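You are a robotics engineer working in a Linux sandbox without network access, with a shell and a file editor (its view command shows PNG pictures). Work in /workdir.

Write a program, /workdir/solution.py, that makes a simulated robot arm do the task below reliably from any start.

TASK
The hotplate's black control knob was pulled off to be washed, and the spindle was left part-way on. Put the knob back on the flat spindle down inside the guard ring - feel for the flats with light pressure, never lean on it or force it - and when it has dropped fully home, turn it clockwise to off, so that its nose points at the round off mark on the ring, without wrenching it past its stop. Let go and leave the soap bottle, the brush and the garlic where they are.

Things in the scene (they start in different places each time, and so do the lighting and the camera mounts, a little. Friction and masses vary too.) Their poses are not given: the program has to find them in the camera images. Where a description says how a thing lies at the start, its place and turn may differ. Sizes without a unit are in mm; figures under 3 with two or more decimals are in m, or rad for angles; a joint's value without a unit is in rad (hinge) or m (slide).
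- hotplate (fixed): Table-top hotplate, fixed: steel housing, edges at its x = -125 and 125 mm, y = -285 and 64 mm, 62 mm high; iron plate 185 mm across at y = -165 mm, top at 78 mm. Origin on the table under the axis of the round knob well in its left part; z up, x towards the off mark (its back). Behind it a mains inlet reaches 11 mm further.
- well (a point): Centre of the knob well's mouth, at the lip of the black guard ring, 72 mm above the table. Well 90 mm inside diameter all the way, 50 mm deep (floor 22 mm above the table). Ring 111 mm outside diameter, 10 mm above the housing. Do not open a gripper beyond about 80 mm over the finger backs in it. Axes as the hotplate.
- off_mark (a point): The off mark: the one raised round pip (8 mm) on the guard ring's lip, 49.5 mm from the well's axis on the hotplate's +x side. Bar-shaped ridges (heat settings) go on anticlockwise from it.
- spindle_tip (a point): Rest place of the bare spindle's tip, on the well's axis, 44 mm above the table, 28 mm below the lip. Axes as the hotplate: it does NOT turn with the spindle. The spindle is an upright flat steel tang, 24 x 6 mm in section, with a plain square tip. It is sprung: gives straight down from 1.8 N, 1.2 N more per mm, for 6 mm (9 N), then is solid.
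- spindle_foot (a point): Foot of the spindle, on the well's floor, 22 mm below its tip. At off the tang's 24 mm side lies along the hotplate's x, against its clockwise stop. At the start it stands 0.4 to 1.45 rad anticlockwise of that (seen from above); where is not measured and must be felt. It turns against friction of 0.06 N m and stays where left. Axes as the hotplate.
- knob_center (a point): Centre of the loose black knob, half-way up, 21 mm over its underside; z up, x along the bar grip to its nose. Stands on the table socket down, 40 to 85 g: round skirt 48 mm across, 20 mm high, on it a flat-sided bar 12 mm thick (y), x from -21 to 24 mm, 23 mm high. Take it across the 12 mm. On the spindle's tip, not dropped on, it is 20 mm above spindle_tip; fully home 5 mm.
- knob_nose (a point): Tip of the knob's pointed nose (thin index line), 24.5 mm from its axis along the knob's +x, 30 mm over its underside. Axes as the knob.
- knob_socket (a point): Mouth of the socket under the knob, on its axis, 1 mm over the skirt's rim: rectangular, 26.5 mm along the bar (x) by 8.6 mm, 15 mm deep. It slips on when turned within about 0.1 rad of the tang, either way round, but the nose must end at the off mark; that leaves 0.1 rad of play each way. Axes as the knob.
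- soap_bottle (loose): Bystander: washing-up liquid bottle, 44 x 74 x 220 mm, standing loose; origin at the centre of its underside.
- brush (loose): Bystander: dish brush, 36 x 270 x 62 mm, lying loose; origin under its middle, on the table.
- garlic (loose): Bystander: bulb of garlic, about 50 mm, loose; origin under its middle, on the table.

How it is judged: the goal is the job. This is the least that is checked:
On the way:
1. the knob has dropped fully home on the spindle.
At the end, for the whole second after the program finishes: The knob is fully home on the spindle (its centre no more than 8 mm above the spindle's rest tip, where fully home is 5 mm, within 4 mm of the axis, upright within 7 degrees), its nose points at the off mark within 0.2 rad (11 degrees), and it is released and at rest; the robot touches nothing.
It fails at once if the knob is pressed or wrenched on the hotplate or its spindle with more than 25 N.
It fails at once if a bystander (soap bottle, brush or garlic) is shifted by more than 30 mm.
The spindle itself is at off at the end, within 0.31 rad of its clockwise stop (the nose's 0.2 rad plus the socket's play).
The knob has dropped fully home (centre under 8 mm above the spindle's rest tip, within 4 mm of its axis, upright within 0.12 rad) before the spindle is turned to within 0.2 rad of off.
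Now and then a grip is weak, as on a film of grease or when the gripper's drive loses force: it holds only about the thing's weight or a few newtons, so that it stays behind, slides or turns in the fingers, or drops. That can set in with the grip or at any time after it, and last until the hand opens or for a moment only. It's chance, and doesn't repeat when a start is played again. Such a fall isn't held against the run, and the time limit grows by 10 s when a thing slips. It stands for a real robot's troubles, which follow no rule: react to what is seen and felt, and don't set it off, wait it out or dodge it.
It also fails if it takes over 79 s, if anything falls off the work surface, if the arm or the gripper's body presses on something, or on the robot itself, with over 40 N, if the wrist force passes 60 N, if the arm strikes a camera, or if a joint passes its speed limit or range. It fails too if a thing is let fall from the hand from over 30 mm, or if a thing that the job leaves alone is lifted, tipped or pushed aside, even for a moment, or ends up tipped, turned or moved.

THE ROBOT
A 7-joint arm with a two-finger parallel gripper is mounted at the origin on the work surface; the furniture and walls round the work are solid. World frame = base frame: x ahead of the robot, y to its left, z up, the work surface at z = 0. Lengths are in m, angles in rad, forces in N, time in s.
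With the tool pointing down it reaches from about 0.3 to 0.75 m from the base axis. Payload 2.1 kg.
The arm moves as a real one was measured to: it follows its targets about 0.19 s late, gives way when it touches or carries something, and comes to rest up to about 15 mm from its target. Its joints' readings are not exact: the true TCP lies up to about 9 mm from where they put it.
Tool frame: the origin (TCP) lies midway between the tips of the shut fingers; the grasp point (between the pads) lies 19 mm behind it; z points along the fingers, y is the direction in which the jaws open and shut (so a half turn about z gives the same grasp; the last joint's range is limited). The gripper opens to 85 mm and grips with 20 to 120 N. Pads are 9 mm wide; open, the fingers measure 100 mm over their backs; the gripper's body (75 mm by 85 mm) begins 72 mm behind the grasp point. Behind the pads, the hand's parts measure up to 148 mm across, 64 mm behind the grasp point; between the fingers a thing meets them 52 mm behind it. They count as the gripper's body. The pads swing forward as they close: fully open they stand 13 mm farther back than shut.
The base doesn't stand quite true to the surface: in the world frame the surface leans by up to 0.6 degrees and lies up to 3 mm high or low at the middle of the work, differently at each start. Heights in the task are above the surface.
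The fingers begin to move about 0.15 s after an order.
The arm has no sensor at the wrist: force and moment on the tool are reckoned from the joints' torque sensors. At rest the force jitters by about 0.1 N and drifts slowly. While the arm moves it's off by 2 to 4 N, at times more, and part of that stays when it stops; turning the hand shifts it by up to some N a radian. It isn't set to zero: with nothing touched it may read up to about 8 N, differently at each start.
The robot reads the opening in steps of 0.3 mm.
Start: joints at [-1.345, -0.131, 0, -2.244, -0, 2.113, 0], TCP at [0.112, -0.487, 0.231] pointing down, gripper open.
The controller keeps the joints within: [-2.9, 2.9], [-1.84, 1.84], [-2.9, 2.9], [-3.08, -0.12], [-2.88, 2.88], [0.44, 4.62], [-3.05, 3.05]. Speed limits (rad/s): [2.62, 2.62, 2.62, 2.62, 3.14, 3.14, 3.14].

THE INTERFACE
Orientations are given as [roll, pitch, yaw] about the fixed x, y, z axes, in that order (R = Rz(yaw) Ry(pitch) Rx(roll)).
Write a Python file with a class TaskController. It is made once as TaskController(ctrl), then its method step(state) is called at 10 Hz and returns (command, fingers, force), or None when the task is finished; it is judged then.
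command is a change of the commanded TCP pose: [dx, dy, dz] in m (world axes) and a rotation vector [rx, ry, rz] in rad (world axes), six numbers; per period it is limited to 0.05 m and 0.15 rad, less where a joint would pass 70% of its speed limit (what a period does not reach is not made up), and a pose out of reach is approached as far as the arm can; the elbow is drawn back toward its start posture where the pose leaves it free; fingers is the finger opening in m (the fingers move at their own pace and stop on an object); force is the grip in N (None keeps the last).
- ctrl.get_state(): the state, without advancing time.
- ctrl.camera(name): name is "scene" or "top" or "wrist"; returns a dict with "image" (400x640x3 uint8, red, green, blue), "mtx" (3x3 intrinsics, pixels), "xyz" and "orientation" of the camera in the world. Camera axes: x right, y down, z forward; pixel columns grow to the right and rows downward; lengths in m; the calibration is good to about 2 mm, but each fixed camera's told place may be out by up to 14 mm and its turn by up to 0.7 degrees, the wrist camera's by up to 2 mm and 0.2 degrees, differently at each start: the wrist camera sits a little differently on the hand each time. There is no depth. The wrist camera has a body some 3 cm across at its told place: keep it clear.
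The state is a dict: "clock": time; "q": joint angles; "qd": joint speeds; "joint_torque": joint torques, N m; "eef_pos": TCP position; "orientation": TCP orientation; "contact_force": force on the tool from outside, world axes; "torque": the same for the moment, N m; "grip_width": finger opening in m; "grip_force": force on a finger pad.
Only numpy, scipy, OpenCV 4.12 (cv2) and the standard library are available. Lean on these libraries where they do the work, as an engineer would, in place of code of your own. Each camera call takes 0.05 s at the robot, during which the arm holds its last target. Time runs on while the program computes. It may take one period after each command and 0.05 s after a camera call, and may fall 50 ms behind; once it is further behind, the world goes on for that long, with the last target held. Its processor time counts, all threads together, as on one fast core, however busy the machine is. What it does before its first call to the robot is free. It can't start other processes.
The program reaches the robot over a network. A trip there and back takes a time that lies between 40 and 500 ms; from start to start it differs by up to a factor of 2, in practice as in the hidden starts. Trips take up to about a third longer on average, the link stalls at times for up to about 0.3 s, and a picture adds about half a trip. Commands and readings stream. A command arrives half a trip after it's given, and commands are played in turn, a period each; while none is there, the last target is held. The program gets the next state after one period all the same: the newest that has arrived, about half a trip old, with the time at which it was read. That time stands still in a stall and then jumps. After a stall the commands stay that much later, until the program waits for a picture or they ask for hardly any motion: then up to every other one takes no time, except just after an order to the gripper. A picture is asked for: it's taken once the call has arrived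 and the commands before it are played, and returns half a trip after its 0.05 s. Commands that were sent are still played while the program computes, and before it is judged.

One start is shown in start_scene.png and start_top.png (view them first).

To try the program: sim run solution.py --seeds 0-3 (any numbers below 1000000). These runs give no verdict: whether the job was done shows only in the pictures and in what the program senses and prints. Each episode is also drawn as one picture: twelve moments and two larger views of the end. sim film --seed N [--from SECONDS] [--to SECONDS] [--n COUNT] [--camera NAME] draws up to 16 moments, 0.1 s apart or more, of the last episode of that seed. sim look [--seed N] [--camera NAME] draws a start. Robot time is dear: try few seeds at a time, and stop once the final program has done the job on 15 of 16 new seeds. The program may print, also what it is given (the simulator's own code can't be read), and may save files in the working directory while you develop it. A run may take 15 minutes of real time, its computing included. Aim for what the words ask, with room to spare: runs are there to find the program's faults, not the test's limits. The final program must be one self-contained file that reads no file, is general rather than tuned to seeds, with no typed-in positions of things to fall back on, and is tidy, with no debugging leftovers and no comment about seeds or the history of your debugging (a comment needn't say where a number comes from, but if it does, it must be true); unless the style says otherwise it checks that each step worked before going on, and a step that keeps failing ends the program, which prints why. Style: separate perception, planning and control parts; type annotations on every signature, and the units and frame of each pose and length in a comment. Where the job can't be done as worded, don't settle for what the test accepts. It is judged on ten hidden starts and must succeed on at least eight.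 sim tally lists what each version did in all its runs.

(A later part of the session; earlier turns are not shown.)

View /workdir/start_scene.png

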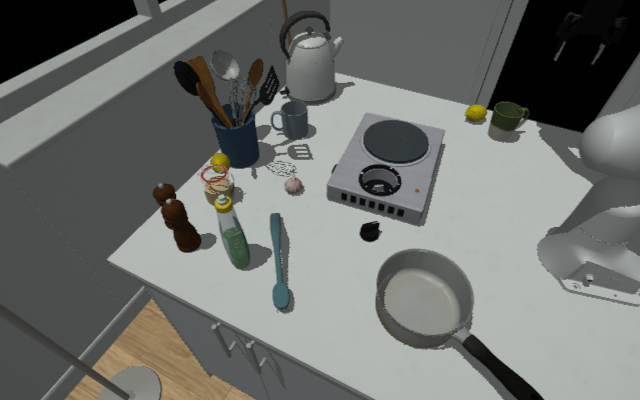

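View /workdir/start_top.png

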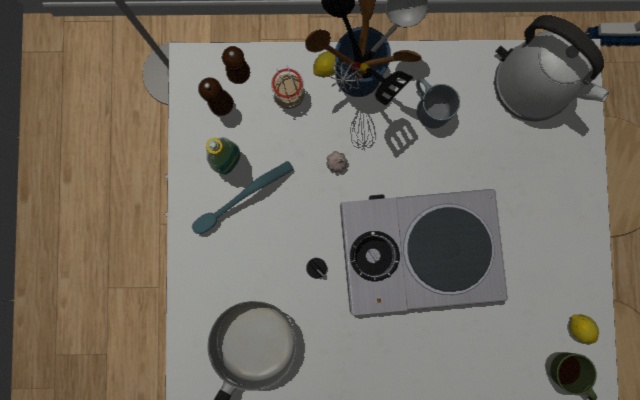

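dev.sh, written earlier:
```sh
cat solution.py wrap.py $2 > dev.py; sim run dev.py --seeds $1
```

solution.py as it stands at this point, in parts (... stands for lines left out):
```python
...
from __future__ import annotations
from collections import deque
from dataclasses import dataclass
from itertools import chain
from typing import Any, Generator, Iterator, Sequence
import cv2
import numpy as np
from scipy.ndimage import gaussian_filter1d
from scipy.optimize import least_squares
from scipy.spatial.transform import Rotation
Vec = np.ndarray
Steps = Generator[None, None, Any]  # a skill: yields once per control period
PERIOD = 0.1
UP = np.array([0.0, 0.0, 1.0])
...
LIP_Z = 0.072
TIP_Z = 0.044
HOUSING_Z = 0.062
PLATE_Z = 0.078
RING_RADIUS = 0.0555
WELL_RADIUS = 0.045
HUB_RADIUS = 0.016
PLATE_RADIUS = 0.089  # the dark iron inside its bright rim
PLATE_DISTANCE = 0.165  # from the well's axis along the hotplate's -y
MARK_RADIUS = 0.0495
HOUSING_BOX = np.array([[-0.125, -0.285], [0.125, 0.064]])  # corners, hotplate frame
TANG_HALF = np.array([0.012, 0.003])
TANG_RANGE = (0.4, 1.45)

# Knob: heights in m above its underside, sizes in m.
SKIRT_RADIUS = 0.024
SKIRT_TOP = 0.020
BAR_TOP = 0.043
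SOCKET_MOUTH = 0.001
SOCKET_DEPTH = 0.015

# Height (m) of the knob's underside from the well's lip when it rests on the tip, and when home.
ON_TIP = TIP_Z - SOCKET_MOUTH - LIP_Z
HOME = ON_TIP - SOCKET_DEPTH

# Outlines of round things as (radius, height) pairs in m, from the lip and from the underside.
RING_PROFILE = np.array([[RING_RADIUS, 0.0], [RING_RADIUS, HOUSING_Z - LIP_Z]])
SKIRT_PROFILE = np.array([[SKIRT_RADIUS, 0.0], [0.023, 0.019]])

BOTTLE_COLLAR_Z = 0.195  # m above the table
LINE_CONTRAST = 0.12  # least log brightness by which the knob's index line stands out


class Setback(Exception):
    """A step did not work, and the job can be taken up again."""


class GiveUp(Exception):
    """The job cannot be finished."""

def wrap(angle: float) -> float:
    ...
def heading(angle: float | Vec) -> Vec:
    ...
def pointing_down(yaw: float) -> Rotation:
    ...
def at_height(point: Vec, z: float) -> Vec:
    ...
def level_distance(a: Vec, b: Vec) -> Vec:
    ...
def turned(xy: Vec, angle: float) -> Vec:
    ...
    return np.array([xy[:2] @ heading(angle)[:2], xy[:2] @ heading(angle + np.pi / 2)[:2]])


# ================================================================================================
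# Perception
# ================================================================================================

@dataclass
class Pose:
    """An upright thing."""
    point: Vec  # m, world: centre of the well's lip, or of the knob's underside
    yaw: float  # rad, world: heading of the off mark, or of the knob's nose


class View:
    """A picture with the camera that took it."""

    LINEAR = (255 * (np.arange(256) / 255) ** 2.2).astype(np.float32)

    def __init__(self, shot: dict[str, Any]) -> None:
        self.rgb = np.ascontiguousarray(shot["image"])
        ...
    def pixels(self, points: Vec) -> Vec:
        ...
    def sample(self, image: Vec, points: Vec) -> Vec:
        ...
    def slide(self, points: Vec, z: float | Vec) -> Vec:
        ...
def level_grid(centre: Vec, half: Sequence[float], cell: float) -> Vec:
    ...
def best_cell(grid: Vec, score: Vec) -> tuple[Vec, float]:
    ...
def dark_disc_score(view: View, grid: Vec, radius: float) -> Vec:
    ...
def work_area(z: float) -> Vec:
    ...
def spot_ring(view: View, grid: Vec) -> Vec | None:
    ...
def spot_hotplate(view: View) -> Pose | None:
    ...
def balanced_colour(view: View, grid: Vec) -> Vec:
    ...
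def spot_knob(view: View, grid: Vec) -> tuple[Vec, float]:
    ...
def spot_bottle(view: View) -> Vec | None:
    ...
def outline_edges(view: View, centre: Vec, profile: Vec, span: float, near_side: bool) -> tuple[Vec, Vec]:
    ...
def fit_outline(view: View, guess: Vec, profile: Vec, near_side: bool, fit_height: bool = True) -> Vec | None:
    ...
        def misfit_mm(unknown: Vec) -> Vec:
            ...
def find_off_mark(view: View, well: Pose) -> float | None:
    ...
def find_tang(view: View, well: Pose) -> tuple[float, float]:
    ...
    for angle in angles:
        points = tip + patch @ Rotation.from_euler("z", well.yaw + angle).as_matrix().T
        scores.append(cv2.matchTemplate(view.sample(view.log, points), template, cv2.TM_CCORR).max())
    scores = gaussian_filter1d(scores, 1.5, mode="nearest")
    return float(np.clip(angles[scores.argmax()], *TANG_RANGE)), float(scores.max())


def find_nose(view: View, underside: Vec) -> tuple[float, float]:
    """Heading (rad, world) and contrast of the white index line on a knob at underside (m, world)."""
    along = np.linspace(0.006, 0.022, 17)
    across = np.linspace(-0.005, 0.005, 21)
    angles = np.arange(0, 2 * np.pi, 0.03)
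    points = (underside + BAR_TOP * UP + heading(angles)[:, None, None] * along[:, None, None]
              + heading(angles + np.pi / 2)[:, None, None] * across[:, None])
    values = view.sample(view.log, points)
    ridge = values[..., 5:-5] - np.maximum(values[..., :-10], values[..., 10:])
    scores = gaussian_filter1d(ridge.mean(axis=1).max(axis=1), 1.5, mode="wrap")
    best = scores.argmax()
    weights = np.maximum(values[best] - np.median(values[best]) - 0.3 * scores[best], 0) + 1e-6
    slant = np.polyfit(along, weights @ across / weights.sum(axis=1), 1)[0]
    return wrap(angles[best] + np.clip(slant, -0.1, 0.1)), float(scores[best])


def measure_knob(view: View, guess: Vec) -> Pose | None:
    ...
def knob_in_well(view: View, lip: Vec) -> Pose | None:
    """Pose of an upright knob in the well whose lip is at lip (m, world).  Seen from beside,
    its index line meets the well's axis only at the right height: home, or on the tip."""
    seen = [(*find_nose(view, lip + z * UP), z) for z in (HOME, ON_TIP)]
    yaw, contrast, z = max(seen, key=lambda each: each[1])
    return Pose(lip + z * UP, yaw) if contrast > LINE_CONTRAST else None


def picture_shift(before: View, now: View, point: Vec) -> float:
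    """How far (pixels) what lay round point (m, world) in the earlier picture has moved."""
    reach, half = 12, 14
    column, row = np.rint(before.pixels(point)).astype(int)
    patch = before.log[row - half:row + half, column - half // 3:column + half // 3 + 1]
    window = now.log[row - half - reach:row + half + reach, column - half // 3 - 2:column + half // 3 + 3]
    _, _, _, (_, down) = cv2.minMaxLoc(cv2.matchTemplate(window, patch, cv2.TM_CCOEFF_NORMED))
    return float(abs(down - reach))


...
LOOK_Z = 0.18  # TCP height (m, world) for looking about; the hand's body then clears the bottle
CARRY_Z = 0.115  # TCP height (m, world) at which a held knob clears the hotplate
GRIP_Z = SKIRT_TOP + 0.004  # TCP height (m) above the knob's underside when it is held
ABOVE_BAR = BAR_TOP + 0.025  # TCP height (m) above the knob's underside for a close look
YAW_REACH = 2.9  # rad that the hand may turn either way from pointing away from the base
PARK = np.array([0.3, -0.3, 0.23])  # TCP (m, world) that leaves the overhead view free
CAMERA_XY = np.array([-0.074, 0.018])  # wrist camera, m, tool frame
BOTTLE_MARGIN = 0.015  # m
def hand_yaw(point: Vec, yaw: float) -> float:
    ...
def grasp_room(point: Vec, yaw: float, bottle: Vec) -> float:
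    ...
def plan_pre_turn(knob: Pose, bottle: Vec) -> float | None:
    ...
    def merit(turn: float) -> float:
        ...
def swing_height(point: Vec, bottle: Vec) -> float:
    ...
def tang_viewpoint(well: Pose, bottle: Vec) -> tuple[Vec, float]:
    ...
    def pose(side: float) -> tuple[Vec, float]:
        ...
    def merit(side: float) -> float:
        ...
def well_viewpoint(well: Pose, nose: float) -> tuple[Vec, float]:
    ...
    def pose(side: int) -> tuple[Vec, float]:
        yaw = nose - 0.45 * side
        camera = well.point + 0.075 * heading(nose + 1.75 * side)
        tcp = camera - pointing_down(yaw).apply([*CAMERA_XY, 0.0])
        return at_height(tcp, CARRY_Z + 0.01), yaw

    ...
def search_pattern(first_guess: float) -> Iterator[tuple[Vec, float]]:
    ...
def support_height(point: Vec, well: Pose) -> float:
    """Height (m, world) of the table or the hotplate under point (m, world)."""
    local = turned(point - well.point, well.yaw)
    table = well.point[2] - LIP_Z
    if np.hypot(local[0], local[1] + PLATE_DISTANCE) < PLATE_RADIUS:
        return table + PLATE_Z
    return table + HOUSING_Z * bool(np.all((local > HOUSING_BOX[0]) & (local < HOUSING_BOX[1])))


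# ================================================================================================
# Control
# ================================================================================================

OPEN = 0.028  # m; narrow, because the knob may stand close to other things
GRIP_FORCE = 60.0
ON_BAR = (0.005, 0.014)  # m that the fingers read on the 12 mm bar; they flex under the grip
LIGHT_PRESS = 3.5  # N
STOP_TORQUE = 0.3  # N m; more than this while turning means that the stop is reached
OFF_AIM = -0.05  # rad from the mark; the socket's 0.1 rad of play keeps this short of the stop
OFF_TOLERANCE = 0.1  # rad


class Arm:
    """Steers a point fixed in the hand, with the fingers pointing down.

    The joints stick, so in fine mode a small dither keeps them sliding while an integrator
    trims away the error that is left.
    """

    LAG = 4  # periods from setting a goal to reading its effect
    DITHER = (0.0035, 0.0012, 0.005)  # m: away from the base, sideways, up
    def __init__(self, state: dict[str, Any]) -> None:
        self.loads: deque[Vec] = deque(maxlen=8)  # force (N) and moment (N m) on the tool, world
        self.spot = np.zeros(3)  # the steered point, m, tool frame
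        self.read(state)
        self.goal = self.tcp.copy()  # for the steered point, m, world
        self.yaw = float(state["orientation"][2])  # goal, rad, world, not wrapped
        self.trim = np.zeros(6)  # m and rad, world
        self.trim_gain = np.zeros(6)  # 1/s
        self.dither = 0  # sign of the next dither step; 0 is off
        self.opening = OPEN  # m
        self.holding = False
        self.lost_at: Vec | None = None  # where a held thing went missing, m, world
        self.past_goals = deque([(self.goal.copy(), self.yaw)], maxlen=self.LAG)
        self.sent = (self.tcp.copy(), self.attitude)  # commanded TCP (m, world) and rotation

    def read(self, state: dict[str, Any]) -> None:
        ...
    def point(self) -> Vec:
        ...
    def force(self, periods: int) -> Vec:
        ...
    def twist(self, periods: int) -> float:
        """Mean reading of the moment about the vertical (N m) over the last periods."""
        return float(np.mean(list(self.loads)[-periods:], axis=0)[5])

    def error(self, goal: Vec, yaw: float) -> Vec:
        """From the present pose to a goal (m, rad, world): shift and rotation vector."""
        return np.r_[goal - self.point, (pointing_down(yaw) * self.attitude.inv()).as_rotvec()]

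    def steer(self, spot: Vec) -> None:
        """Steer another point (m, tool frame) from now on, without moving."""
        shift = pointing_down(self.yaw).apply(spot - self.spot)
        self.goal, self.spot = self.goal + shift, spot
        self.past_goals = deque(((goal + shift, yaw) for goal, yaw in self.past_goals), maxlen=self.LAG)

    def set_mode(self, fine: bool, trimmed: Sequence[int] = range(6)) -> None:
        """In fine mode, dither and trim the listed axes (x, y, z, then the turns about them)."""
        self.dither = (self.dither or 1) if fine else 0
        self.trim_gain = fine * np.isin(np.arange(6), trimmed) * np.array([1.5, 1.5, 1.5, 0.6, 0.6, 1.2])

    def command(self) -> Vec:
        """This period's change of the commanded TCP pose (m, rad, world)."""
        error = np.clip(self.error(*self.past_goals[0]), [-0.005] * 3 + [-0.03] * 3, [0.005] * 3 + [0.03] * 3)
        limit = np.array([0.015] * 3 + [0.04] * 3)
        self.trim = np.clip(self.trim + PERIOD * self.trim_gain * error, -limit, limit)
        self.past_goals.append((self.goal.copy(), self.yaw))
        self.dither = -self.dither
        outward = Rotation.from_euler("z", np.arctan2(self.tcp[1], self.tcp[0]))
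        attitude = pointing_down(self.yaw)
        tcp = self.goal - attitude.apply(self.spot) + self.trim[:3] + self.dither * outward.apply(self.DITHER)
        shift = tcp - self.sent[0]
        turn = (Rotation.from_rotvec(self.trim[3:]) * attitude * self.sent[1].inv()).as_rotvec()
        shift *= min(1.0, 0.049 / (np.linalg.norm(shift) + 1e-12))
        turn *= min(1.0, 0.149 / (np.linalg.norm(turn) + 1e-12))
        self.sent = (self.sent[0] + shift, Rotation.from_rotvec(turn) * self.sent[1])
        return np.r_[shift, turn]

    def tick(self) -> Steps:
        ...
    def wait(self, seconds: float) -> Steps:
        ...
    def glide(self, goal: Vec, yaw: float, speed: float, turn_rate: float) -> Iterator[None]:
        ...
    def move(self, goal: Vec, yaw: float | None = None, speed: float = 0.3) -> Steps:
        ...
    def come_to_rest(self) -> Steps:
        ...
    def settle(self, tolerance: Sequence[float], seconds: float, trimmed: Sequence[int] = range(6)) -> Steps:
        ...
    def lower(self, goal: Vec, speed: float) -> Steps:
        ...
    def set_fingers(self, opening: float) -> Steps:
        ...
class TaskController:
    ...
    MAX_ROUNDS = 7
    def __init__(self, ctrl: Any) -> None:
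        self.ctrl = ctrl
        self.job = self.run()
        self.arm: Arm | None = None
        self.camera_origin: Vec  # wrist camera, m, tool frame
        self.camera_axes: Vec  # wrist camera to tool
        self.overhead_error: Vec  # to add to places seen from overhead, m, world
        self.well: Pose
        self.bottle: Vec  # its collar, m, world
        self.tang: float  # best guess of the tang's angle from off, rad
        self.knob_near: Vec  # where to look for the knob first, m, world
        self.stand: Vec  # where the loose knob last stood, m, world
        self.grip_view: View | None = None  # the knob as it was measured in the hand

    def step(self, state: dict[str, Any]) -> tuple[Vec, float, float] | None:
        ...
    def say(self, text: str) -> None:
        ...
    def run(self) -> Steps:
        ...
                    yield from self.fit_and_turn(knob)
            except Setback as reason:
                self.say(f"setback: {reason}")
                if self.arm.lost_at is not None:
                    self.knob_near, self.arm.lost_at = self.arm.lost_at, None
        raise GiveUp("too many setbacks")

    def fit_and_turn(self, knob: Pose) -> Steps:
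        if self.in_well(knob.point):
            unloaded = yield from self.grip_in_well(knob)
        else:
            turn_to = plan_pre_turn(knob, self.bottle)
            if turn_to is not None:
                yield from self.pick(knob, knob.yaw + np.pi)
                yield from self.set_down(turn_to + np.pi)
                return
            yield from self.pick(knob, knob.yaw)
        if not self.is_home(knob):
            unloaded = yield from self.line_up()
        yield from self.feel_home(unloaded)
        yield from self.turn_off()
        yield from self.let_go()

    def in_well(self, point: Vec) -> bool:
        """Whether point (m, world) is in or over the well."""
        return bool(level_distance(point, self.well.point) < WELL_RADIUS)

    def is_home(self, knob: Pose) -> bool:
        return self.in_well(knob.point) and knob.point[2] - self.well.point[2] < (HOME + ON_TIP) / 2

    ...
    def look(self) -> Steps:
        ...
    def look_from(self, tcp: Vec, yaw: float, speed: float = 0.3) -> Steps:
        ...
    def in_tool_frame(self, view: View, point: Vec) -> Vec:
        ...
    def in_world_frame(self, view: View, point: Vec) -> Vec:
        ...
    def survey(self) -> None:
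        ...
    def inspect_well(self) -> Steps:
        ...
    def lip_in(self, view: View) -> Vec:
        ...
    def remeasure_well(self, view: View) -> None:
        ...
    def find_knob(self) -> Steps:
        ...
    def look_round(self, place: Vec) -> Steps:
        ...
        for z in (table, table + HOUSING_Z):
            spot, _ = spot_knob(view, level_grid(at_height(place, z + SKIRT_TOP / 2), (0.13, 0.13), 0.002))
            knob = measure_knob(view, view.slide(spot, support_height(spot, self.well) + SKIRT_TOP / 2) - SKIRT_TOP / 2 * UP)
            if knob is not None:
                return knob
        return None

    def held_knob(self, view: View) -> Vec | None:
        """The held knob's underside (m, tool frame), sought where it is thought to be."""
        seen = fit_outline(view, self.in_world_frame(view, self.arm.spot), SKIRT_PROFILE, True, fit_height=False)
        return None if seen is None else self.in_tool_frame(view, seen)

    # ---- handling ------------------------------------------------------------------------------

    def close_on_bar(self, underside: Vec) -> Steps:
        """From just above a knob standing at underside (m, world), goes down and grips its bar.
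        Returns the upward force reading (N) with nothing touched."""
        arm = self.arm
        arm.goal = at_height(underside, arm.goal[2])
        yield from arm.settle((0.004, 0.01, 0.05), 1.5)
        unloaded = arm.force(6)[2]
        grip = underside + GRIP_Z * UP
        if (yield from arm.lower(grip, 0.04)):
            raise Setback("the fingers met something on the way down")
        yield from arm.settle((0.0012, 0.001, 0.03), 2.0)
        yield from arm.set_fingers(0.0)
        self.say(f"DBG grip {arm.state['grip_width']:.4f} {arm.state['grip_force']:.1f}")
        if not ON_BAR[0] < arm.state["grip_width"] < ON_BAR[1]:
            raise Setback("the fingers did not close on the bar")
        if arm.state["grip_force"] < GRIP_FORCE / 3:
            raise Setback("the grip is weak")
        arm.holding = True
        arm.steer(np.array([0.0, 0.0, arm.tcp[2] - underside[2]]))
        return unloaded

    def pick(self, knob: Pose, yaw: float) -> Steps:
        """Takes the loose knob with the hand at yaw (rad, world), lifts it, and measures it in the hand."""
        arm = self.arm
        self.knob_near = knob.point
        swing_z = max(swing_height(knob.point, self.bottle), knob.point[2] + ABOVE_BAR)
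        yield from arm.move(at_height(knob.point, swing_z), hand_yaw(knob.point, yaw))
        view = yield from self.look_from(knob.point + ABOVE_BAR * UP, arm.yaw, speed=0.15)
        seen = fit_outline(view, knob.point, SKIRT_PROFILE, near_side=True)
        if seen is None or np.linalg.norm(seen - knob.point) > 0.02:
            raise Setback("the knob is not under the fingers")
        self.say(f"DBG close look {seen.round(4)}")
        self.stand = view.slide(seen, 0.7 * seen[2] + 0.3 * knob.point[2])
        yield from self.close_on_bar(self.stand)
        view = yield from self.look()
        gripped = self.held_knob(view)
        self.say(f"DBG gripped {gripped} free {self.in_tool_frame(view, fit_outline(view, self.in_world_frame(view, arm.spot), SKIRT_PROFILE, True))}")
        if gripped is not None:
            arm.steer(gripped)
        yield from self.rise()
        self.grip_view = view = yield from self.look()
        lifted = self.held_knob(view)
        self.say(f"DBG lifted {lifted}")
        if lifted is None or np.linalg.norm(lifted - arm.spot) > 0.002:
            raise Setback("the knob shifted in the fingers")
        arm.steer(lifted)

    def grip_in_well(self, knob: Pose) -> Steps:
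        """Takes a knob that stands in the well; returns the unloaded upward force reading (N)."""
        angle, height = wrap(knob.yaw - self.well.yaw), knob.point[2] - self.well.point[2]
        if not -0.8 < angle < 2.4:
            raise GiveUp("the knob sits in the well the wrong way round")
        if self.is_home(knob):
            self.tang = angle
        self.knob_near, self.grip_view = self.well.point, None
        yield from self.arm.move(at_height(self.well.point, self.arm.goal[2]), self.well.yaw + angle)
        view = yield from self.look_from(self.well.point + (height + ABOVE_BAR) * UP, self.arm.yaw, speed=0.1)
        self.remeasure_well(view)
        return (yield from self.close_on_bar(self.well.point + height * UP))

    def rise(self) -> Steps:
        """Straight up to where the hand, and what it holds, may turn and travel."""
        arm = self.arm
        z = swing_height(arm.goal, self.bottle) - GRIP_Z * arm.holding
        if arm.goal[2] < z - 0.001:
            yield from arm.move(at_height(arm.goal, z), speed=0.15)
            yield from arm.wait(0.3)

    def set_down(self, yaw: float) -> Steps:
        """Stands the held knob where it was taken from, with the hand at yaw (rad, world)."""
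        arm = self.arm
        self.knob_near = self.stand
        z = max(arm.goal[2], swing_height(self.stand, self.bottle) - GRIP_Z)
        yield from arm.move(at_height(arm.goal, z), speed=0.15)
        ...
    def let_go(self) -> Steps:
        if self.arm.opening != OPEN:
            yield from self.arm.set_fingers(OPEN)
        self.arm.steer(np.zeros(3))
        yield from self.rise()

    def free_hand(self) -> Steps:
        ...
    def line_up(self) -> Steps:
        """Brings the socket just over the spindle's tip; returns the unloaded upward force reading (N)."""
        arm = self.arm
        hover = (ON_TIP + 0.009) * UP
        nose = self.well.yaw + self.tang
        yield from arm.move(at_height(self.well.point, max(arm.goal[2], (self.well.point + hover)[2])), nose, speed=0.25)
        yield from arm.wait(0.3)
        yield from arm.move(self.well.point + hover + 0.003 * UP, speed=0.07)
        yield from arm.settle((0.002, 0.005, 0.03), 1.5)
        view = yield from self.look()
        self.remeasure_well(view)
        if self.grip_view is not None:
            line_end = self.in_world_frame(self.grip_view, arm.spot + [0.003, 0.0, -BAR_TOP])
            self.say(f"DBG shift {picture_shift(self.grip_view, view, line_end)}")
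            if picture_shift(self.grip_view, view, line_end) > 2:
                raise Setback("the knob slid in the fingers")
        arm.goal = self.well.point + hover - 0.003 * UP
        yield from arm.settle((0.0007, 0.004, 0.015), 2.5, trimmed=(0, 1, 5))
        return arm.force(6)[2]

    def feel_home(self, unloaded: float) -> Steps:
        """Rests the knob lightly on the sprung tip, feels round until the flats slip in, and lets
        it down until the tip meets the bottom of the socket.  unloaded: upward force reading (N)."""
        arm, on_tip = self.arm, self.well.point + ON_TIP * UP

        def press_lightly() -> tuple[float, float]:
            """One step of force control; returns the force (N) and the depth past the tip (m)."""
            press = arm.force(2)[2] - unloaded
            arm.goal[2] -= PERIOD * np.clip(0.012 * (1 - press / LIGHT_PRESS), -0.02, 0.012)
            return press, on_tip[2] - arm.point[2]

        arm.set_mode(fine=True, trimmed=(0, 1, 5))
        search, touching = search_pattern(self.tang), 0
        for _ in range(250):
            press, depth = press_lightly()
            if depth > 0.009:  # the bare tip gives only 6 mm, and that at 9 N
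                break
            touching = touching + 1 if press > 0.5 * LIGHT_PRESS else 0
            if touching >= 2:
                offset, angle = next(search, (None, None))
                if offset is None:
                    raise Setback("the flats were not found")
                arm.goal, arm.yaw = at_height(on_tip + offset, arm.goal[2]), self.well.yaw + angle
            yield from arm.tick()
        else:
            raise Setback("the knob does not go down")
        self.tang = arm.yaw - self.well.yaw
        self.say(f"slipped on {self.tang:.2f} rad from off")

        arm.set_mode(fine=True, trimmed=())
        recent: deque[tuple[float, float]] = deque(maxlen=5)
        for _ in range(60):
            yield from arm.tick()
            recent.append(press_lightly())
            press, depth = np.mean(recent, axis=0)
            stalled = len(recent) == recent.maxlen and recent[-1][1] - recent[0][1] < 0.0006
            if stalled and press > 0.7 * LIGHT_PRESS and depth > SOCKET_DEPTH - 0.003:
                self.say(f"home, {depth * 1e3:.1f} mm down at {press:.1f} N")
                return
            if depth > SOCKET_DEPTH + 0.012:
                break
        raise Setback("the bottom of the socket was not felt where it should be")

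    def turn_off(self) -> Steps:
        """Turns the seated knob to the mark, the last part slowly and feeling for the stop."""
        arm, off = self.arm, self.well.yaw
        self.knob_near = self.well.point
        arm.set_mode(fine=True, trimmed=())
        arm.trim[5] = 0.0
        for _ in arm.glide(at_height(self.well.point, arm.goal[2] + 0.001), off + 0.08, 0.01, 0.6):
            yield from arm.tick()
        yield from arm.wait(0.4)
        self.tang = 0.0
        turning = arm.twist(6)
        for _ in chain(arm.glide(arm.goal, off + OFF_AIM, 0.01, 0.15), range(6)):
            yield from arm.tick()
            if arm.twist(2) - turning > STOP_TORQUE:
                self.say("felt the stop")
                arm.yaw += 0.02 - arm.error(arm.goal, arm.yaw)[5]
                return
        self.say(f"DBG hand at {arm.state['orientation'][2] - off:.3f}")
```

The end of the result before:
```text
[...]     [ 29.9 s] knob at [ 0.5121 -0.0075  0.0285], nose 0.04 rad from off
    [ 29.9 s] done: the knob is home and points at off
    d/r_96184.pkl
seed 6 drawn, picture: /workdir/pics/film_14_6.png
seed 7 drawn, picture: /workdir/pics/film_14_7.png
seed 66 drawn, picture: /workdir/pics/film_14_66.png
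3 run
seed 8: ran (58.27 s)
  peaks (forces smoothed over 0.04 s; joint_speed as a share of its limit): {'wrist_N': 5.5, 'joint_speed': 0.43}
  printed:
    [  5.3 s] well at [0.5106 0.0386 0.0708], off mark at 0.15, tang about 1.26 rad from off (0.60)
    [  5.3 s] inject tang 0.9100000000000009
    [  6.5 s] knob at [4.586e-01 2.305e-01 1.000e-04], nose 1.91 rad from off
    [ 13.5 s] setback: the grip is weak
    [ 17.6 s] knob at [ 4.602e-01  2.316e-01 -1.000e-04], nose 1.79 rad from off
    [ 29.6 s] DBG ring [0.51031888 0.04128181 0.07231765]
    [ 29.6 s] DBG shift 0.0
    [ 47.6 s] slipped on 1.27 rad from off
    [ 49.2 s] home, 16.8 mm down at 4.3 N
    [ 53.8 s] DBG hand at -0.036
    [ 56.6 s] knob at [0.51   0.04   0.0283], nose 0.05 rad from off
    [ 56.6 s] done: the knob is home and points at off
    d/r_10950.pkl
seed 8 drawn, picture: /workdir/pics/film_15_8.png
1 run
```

```bash
cd /workdir; cat > a8.py <<'E'
from solution import *;import pickle,sys
I=[]
for f in sys.argv[1:]:
    L,pics,said,well=pickle.load(open(f,'rb'));w=Pose(*well);W=[View(p[1]) for p in pics]
    st=L[0]['st'];T=Rotation.from_euler('xyz',st['orientation']).as_matrix();co=T.T@(W[0].origin-st['eef_pos']);ca=T.T@W[0].axes
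    out=[]
    for v,p in zip(W,pics):
        if p[3][2]>0:
            R=v.axes@ca.T;u=v.origin+R@(p[3]-co);y,c=find_nose(v,u);out.append((round(float(wrap(y-np.arctan2(R[1,0],R[0,0]))),3)))
    v=W[-1];lip=fit_outline(v,w.point,RING_PROFILE,False,False);off=find_off_mark(v,Pose(lip,w.yaw))
    print(f,out,'final',[np.round(np.array(find_nose(v,lip+z*UP))-[w.yaw,0],3) for z in (HOME,ON_TIP)],off and round(off-w.yaw,3))
    g=lip+(HOME+BAR_TOP)*UP+level_grid(np.zeros(3),(.03,.03),.00015)@Rotation.from_euler('z',w.yaw).as_matrix().T
    a=np.clip((v.sample(v.log,g)-3.2)*130,0,255).astype('u1');a=cv2.cvtColor(a,cv2.COLOR_GRAY2BGR);a[::4,200]=(0,0,255);a[200,::4]=(0,0,255);I.append(a)
while len(I)%4:I.append(I[0]*0)
cv2.imwrite('m.png',np.vstack([np.hstack(I[i:i+4]) for i in range(0,len(I),4)]))
E
python3 a8.py d/r_{43443,18164,96184,10950,75561,04050,86408,77816}.pkl
```

View /workdir/m.png

```text
d/r_43443.pkl [-3.101, -3.134, 0.14, 0.149, 0.129] final [array([0.017, 0.759]), array([-0.009,  0.606])] 0.006
d/r_18164.pkl [0.126, 0.096, 0.131, 0.102, 0.095] final [array([-0.025,  1.007]), array([-0.052,  0.763])] 0.009
d/r_96184.pkl [0.136, 0.149, 0.158] final [array([0.042, 0.996]), array([0.001, 0.805])] 0.012
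d/r_10950.pkl [0.17, 0.171, 0.154] final [array([0.055, 1.011]), array([0.017, 0.785])] 0.005
d/r_75561.pkl [0.066, 0.067, -0.043] final [array([-0.078,  1.096]), array([-0.034,  0.891])] -0.039
d/r_04050.pkl [0.081, 0.091, 0.115] final [array([-0.027,  0.871]), array([0.01 , 0.654])] -0.036
d/r_86408.pkl [0.11, 0.167, 0.139, 0.104] final [array([0.04 , 0.929]), array([0.088, 0.694])] -0.031
d/r_77816.pkl [0.154, 0.126, 0.096] final [array([-0.048,  0.874]), array([-0.014,  0.74 ])] -0.033
```

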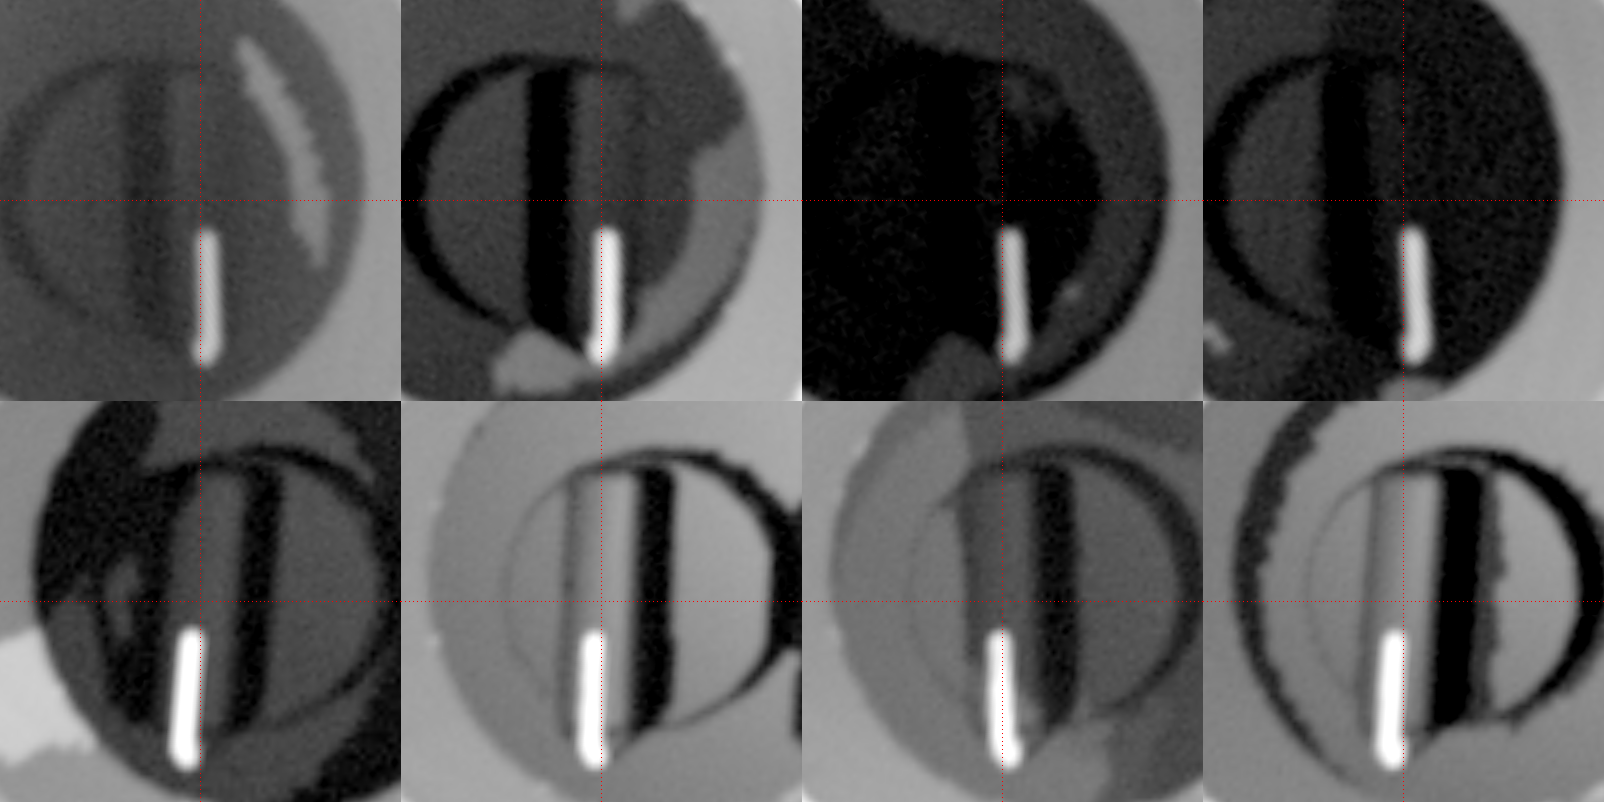

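```bash
cd /workdir; python3 - <<'E'
exec(open('ed.py').read())
between("def find_nose","def picture_shift",'''def find_index_line(view: View, underside: Vec) -> IndexLine | None:
    """The white line on top of a knob whose underside is about at underside (m, world)."""
    top = underside + LINE_Z * UP
    along = np.linspace(0.006, 0.021, 16)

    def strip(angles: Vec, across: Vec) -> Vec:
        return (top + heading(angles)[..., None, None, :] * along[:, None, None]
                + heading(angles + np.pi / 2)[..., None, None, :] * across[:, None])

    angles, across = np.arange(0, 2 * np.pi, 0.03), np.linspace(-0.005, 0.005, 21)
    values = view.sample(view.log, strip(angles, across))
    ridge = np.median(values[..., 5:-5] - np.maximum(values[..., :-10], values[..., 10:]), axis=1)
    best, lane = np.unravel_index(gaussian_filter1d(ridge, 1.5, axis=0, mode="wrap").argmax(), ridge.shape)
    if ridge[best, lane] < LINE_CONTRAST:
        return None
    yaw, offset = angles[best], across[5 + lane]
    window = np.linspace(-0.0022, 0.0022, 23)
    for _ in range(3):
        values = view.sample(view.log, strip(np.array(yaw), offset + window))
        floor = np.maximum(values[:, :1], values[:, -1:])
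        weights = np.maximum(values - floor - 0.3 * (values.max(axis=1, keepdims=True) - floor), 0) + 1e-6
        strength = weights.sum(axis=1)
        slant, shift = np.polyfit(along, weights @ window / strength, 1, w=strength)
        yaw, offset = yaw + np.arctan(slant), offset + shift
    return IndexLine(wrap(float(yaw)), float(offset))


def measure_knob(view: View, guess: Vec) -> Pose | None:
    """Pose of an upright knob whose underside is within a few mm of guess (m, world)."""
    underside = fit_outline(view, guess, SKIRT_PROFILE, near_side=True)
    if underside is None or abs(underside[2] - guess[2]) > 0.02:
        return None
    line = find_index_line(view, underside)
    return Pose(underside, line.yaw) if line is not None and abs(line.offset) < LINE_OFFSET else None


def knob_in_well(view: View, lip: Vec) -> Pose | None:
    """Pose of an upright knob in the well whose lip is at lip (m, world).  Seen from beside,
    its index line meets the well's axis only at the right height: home, or on the tip."""
    knob, least = None, LINE_OFFSET
    for underside in (lip + HOME * UP, lip + ON_TIP * UP):
        line = find_index_line(view, underside)
        if line is not None and abs(line.offset) < least:
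            knob, least = Pose(underside, line.yaw), abs(line.offset)
    return knob


''')
rep("class View:",'''@dataclass
class IndexLine:
    """The white line that runs from the knob's middle to its nose."""
    yaw: float  # rad, world
    offset: float  # m by which it passes to the left of where the knob's axis was thought to be


class View:''')
rep("LINE_CONTRAST = 0.12  # least log brightness by which the knob's index line stands out\n","""
LINE_CONTRAST = 0.12  # least log brightness by which the knob's index line stands out
LINE_OFFSET = 0.004  # m by which that line may miss the axis of an upright knob
""")
rep("BAR_TOP = 0.043\n","BAR_TOP = 0.043\nLINE_Z = 0.045  # where the index line appears to lie\n")
rep("0.075 * heading(nose + 1.75 * side)","0.11 * heading(nose + 1.8 * side)")
save()
E
cat > a8.py <<'E'
from solution import *;import pickle,sys
f3=lambda l,y:l and '%.3f/%.1f'%(wrap(l.yaw-y),l.offset*1e3)
for f in sys.argv[1:]:
    L,pics,said,well=pickle.load(open(f,'rb'));w=Pose(*well);W=[View(p[1]) for p in pics]
    st=L[0]['st'];T=Rotation.from_euler('xyz',st['orientation']).as_matrix();co=T.T@(W[0].origin-st['eef_pos']);ca=T.T@W[0].axes
    out=[]
    for v,p in list(zip(W,pics))[4:-1]:
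        R=v.axes@ca.T;hy=np.arctan2(R[1,0],R[0,0]);tcp=v.origin-R@co
        if p[3][2]>0: out.append('H'+str(f3(find_index_line(v,tcp+R@p[3]),hy)))
        else:
            s,_=spot_knob(v,level_grid(at_height(tcp,.01),(.05,.05),.002));u=fit_outline(v,at_height(s,0),SKIRT_PROFILE,True)
            if u is not None: out.append(('far' if tcp[2]>.1 else 'close')+' %.3f '%hy+str(f3(find_index_line(v,u),0)))
    v=W[-1];lip=fit_outline(v,w.point,RING_PROFILE,False,False)
    hy=[l['st']['orientation'][2]-w.yaw for l in L if l['st']['grip_force']>30][-1]
    print(f,out[-5:],'hand %.3f'%hy,'final',[f3(find_index_line(v,lip+z*UP),w.yaw) for z in (HOME,ON_TIP)])
E
python3 a8.py d/r_{43443,18164,96184,10950,75561,04050,86408,77816}.pkl
```

```text
d/r_43443.pkl ['far 0.282 1.398/1.0', 'close 1.299 1.443/0.1', 'H0.047/-1.3', 'H0.044/0.6', 'H0.039/-0.0'] hand -0.035 final ['0.028/0.2', '0.002/-4.3']
d/r_18164.pkl ['far 0.282 -1.959/-0.5', 'close -1.954 -1.949/-0.4', 'H0.005/0.9', 'H0.003/-0.3', 'H0.002/-0.2'] hand -0.035 final ['-0.013/0.4', '-0.032/-4.3']
d/r_96184.pkl ['far 0.286 0.703/0.6', 'close 0.572 0.707/0.3', 'H0.061/0.2', 'H0.061/0.7', 'H0.062/0.1'] hand -0.037 final ['0.053/0.3', '0.030/-4.0']
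d/r_10950.pkl ['far 0.314 2.058/0.7', 'close 1.929 2.064/0.2', 'H0.079/-0.1', 'H0.080/0.5', 'H0.075/-0.2'] hand -0.038 final ['0.066/0.3', '0.037/-4.1']
d/r_75561.pkl ['far 0.284 -0.714/-1.0', 'close -0.589 -0.711/-0.7', 'H-0.047/0.5', 'H-0.044/-0.7', 'H-0.047/-0.1'] hand -0.055 final ['-0.082/-0.2', '-0.052/4.0']
d/r_04050.pkl ['far 0.298 -3.113/-0.2', 'close -3.132 -3.139/-0.1', 'H-0.008/0.4', 'H-0.006/-0.3', 'H-0.003/-0.5'] hand -0.045 final ['-0.030/-0.3', '-0.001/4.1']
d/r_86408.pkl ['far 0.316 1.611/0.6', 'close 1.502 1.608/0.4', 'H0.057/0.9', 'H0.053/0.6', 'H0.044/-0.1'] hand -0.058 final ['0.031/0.1', '0.062/4.5']
d/r_77816.pkl ['far 0.282 -0.539/-0.9', 'close -0.445 -0.525/-0.7', 'H-0.011/0.5', 'H-0.015/-0.7', 'H-0.016/-0.3'] hand -0.043 final ['-0.055/-0.4', '-0.019/3.7']
```

```bash
cd /workdir; python3 - <<'E'
exec(open('ed.py').read())
rep("        self.spot = np.zeros(3)  # the steered point, m, tool frame\n","        self.spot = np.zeros(3)  # the steered point, m, tool frame\n        self.skew = 0.0  # rad by which the steered heading lies anticlockwise of the tool's +x\n")
rep("(pointing_down(yaw) * self.attitude.inv())","(pointing_down(yaw - self.skew) * self.attitude.inv())")
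between("    def steer(","    def set_mode",'''    def steer(self, spot: Vec, skew: float) -> None:
        """Steer another point (m, tool frame) and heading (rad from the tool's +x), without moving."""
        shift, turn = pointing_down(self.yaw - self.skew).apply(spot - self.spot), skew - self.skew
        self.goal, self.yaw, self.spot, self.skew = self.goal + shift, self.yaw + turn, spot, skew
        self.past_goals = deque(((goal + shift, yaw + turn) for goal, yaw in self.past_goals), maxlen=self.LAG)

''')
rep("attitude = pointing_down(self.yaw)\n","attitude = pointing_down(self.yaw - self.skew)\n")
rep("self.arm.steer(np.zeros(3))","self.arm.steer(np.zeros(3), 0.0)")
rep('"""Steers a point fixed in the hand,','"""Steers a point and a heading fixed in the hand,')
between("    def held_knob","    def rise",'''    def held_knob(self, view: View) -> Vec | None:
        """The held knob's underside (m, tool frame), sought where it is thought to be."""
        seen = fit_outline(view, self.in_world_frame(view, self.arm.spot), SKIRT_PROFILE, True, fit_height=False)
        return None if seen is None else self.in_tool_frame(view, seen)

    def held_skew(self, view: View) -> float:
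        """Angle (rad) by which the held bar lies anticlockwise of the tool's x axis in the soft pads."""
        line = find_index_line(view, self.in_world_frame(view, self.arm.spot))
        if line is None:
            return 0.0
        tool_x = view.axes @ self.camera_axes[0]
        return float(np.clip(wrap(2 * (line.yaw - np.arctan2(tool_x[1], tool_x[0]))) / 2, -0.1, 0.1))

    # ---- handling ------------------------------------------------------------------------------

    def close_on_bar(self, underside: Vec) -> Steps:
        """From just above a knob standing at underside (m, world), goes down and grips its bar.
        From then on the arm steers the knob's underside and its bar."""
        arm = self.arm
        arm.goal = at_height(underside, arm.goal[2])
        yield from arm.settle((0.004, 0.01, 0.05), 1.5)
        self.unloaded = arm.force(6)[2]
        if (yield from arm.lower(underside + GRIP_Z * UP, 0.04)):
            raise Setback("the fingers met something on the way down")
        yield from arm.settle((0.0012, 0.001, 0.03), 2.0)
        for _ in range(3):
            yield from arm.set_fingers(0.0)
            if arm.state["grip_force"] > GRIP_FORCE / 3:
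                break
            self.say("the grip is weak: taking hold anew")
            yield from arm.set_fingers(OPEN)
        if not ON_BAR[0] < arm.state["grip_width"] < ON_BAR[1]:
            raise Setback("the fingers did not close on the bar")
        arm.holding = True
        arm.steer(np.array([0.0, 0.0, arm.tcp[2] - underside[2]]), 0.0)
        self.grip_view = yield from self.look()
        arm.steer(arm.spot, self.held_skew(self.grip_view))

    def pick(self, knob: Pose, half_turn: float) -> Steps:
        """Takes the loose knob with the hand's +x at half_turn (0 or pi rad) from its nose, lifts
        it, and measures it in the hand."""
        arm = self.arm
        self.knob_near = knob.point
        swing_z = max(swing_height(knob.point, self.bottle), knob.point[2] + ABOVE_BAR)
        yield from arm.move(at_height(knob.point, swing_z), hand_yaw(knob.point, knob.yaw + half_turn))
        view = yield from self.look_from(knob.point + ABOVE_BAR * UP, arm.yaw, speed=0.15)
        seen = fit_outline(view, knob.point, SKIRT_PROFILE, near_side=True)
        if seen is None or np.linalg.norm(seen - knob.point) > 0.02:
            raise Setback("the knob is not under the fingers")
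        self.stand = view.slide(seen, 0.7 * seen[2] + 0.3 * knob.point[2])
        yield from self.close_on_bar(self.stand)
        gripped = self.held_knob(self.grip_view)
        if gripped is not None:
            arm.steer(gripped, arm.skew)
        yield from self.rise()
        self.grip_view = yield from self.look()
        lifted = self.held_knob(self.grip_view)
        self.say(f"DBG gripped {gripped} lifted {lifted} skew {arm.skew:.3f}")
        if lifted is None or np.linalg.norm(lifted - arm.spot) > 0.002:
            raise Setback("the knob shifted in the fingers")
        arm.steer(lifted, arm.skew)

    def grip_in_well(self, knob: Pose) -> Steps:
        """Takes a knob that stands on the spindle."""
        angle, height = wrap(knob.yaw - self.well.yaw), knob.point[2] - self.well.point[2]
        if not -0.8 < angle < 2.4:
            raise GiveUp("the knob sits in the well the wrong way round")
        if self.is_home(knob):
            self.tang = angle
        self.knob_near = self.well.point
        yield from self.arm.move(at_height(self.well.point, self.arm.goal[2]), self.well.yaw + angle)
        view = yield from self.look_from(self.well.point + (height + ABOVE_BAR) * UP, self.arm.yaw, speed=0.1)
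        self.remeasure_well(view)
        yield from self.close_on_bar(self.well.point + height * UP)

''')
between("    def fit_and_turn","    def in_well",'''    def fit_and_turn(self, knob: Pose) -> Steps:
        """Takes the job on from where the knob is."""
        if self.in_well(knob.point):
            yield from self.grip_in_well(knob)
        elif (turn_to := plan_pre_turn(knob, self.bottle)) is not None:
            self.say("turning the knob on the table first")
            yield from self.pick(knob, np.pi)
            yield from self.set_down(turn_to + np.pi)
            return
        else:
            yield from self.pick(knob, 0.0)
        if not self.is_home(knob):
            yield from self.line_up()
        yield from self.feel_home()
        yield from self.turn_off()
        yield from self.let_go()

''')
rep("        self.grip_view: View | None = None  # the knob as it was measured in the hand\n","        self.grip_view: View  # the knob as it was measured in the hand\n        self.unloaded: float  # upward force reading with nothing touched, N\n")
between("        if self.grip_view is not None:","        arm.goal = self.well.point + hover",'''        line_end = self.in_world_frame(self.grip_view, arm.spot + [0.004, 0.0, -LINE_Z])
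        self.say(f"DBG shift {picture_shift(self.grip_view, view, line_end)}")
        if picture_shift(self.grip_view, view, line_end) > 2:
            raise Setback("the knob slid in the fingers")
''')
rep("; returns the unloaded upward force reading (N).\"\"\"\n        arm = self.arm\n        hover",".\"\"\"\n        arm = self.arm\n        hover")
rep("        return arm.force(6)[2]\n","        self.unloaded = arm.force(6)[2]\n")
rep("def feel_home(self, unloaded: float)","def feel_home(self)")
rep("socket.  unloaded: upward force reading (N).","socket.")
rep("press = arm.force(2)[2] - unloaded","press = arm.force(2)[2] - self.unloaded")
rep("OFF_AIM = -0.05","OFF_AIM = -0.055")
rep("arm.state['orientation'][2] - off:.3f","arm.state['orientation'][2] + arm.skew - off:.3f")
save()
E
for k in a b c d; do cat > f$k.py <<E
MODE='$k'
E
cat >> f$k.py <<'E'
_T=TaskController
class TaskController(_T):
    fired=0;phase=''
    def line_up(s):
        s.phase='line'
        if MODE=='c' and not s.fired: s.true=s.tang;s.tang+=.3 if s.tang<.9 else -.3
        yield from super().line_up()
    def feel_home(s):
        s.phase='feel';yield from super().feel_home()
    def turn_off(s):
        s.phase='turn';yield from super().turn_off()
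    def step(s,st):
        r=super().step(st)
        if r is None: return r
        a=s.arm
        go={'a':s.phase=='line' and level_distance(a.point,s.well.point)<.16,'b':s.phase=='line' and level_distance(a.point,s.well.point)<.01 and a.point[2]<.075,'c':s.phase=='feel','d':s.phase=='turn' and a.yaw-s.well.yaw<.3}[MODE]
        if not s.fired and go:
            s.fired=1;s.say('inject')
            if MODE=='c': s.tang=s.true
        if 0<s.fired<(25 if MODE=='d' else 5):
            s.fired+=1;return r[0],(.03 if MODE=='d' else .016),r[2]
        return r
E
done
sh dev.sh 10 fa.py; sh dev.sh 11 fb.py; sh dev.sh 12 fc.py; sh dev.sh 13 fd.py
```

```text
seed 10: ran (46.0 s, 0.07 s of it while the program computed)
  peaks (forces smoothed over 0.04 s; joint_speed as a share of its limit): {'wrist_N': 7.54, 'joint_speed': 0.5}
  printed:
    [  4.8 s] well at [ 0.5164 -0.0633  0.0711], off mark at -0.18, tang about 0.92 rad from off (0.60)
    [  6.2 s] knob at [5.587e-01 1.959e-01 4.000e-04], nose -2.36 rad from off
    [ 16.6 s] DBG gripped [0.0023609  0.00070191 0.0256314 ] lifted [0.00232694 0.00070014 0.02563158] skew 0.006
    [ 18.3 s] inject
    [ 19.1 s] setback: the knob slipped out of the fingers
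    [ 20.7 s] knob at [ 0.4862  0.0467 -0.0019], nose -1.17 rad from off
    [ 28.7 s] DBG gripped [-0.00065526  0.00097061  0.02541502] lifted [-0.00069153  0.00106138  0.02541426] skew 0.005
    [ 33.0 s] DBG ring [ 0.51629451 -0.06038356  0.07218281]
    [ 33.0 s] DBG shift 0.0
    [ 36.2 s] slipped on 0.92 rad from off
    [ 37.8 s] home, 16.3 mm down at 2.8 N
    [ 41.9 s] DBG hand at -0.042
    [ 44.5 s] knob at [ 0.5157 -0.0619  0.0282], nose -0.03 rad from off
    [ 44.5 s] done: the knob is home and points at off
    d/r_03224.pkl
seed 10 drawn, picture: /workdir/pics/film_16_10.png
1 run
seed 11: ran (31.49 s, 0.07 s of it while the program computed)
  peaks (forces smoothed over 0.04 s; joint_speed as a share of its limit): {'wrist_N': 15.99, 'joint_speed': 0.49}
  printed:
    [  4.8 s] well at [ 0.5949 -0.1091  0.0682], off mark at -0.22, tang about 0.54 rad from off (0.69)
    [  6.3 s] knob at [ 0.4699  0.2973 -0.0021], nose -0.98 rad from off
    [ 14.8 s] DBG gripped [-7.61082806e-05 -1.25860006e-03  2.51027468e-02] lifted [-7.33976141e-05 -1.39857542e-03  2.51040387e-02] skew 0.003
    [ 18.0 s] inject
    [ 19.4 s] DBG ring [ 0.59537869 -0.10685678  0.06973989]
    [ 19.4 s] DBG shift 6.0
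    [ 19.4 s] setback: the knob slid in the fingers
    [ 21.0 s] setback: the knob slipped out of the fingers
    [ 30.0 s] giving up: the knob is not to be found standing upright
    d/r_87215.pkl
seed 11 drawn, picture: /workdir/pics/film_17_11.png
1 run
seed 12: ran (42.53 s, 0.05 s of it while the program computed)
  peaks (forces smoothed over 0.04 s; joint_speed as a share of its limit): {'wrist_N': 7.08, 'joint_speed': 0.51}
  printed:
    [  4.9 s] well at [0.4452 0.0793 0.0722], off mark at -0.16, tang about 0.78 rad from off (0.64)
    [  6.3 s] knob at [0.5055 0.3662 0.002 ], nose 2.23 rad from off
    [ 14.5 s] DBG gripped [ 0.00168566 -0.00026253  0.02310407] lifted [ 0.00171938 -0.00034001  0.02310294] skew -0.000
    [ 18.5 s] DBG ring [0.44479283 0.08213019 0.07274077]
    [ 18.5 s] DBG shift 0.0
    [ 19.4 s] inject
    [ 33.5 s] slipped on 0.75 rad from off
    [ 34.6 s] home, 13.9 mm down at 5.4 N
    [ 38.4 s] DBG hand at -0.040
    [ 41.0 s] knob at [0.4446 0.0812 0.0287], nose 0.01 rad from off
    [ 41.0 s] done: the knob is home and points at off
    d/r_86516.pkl
seed 12 drawn, picture: /workdir/pics/film_18_12.png
1 run
seed 13: ran (46.69 s, 0.07 s of it while the program computed)
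  peaks (forces smoothed over 0.04 s; joint_speed as a share of its limit): {'wrist_N': 9.09, 'joint_speed': 0.46}
  printed:
    [  5.4 s] well at [0.6328 0.0099 0.072 ], off mark at -0.12, tang about 0.48 rad from off (0.54)
    [  6.7 s] knob at [0.4403 0.2064 0.0035], nose 2.97 rad from off
    [ 15.8 s] DBG gripped [ 0.00092756 -0.00166368  0.02284368] lifted [ 0.00085358 -0.001665    0.02284427] skew 0.002
    [ 20.5 s] DBG ring [0.63293886 0.01298779 0.07330558]
    [ 20.5 s] DBG shift 0.0
    [ 23.8 s] slipped on 0.48 rad from off
    [ 25.6 s] home, 17.8 mm down at 5.9 N
    [ 26.0 s] inject
    [ 28.7 s] DBG hand at -0.040
    [ 31.9 s] knob at [0.6327 0.0123 0.0293], nose 0.30 rad from off
    [ 33.5 s] DBG ring [0.63325284 0.0124471  0.07321253]
    [ 37.2 s] slipped on 0.35 rad from off
    [ 39.2 s] home, 17.9 mm down at 4.4 N
    [ 42.0 s] DBG hand at -0.038
    [ 44.9 s] knob at [0.6327 0.0123 0.0292], nose -0.03 rad from off
    [ 44.9 s] done: the knob is home and points at off
    d/r_92388.pkl
seed 13 drawn, picture: /workdir/pics/film_19_13.png
1 run
```

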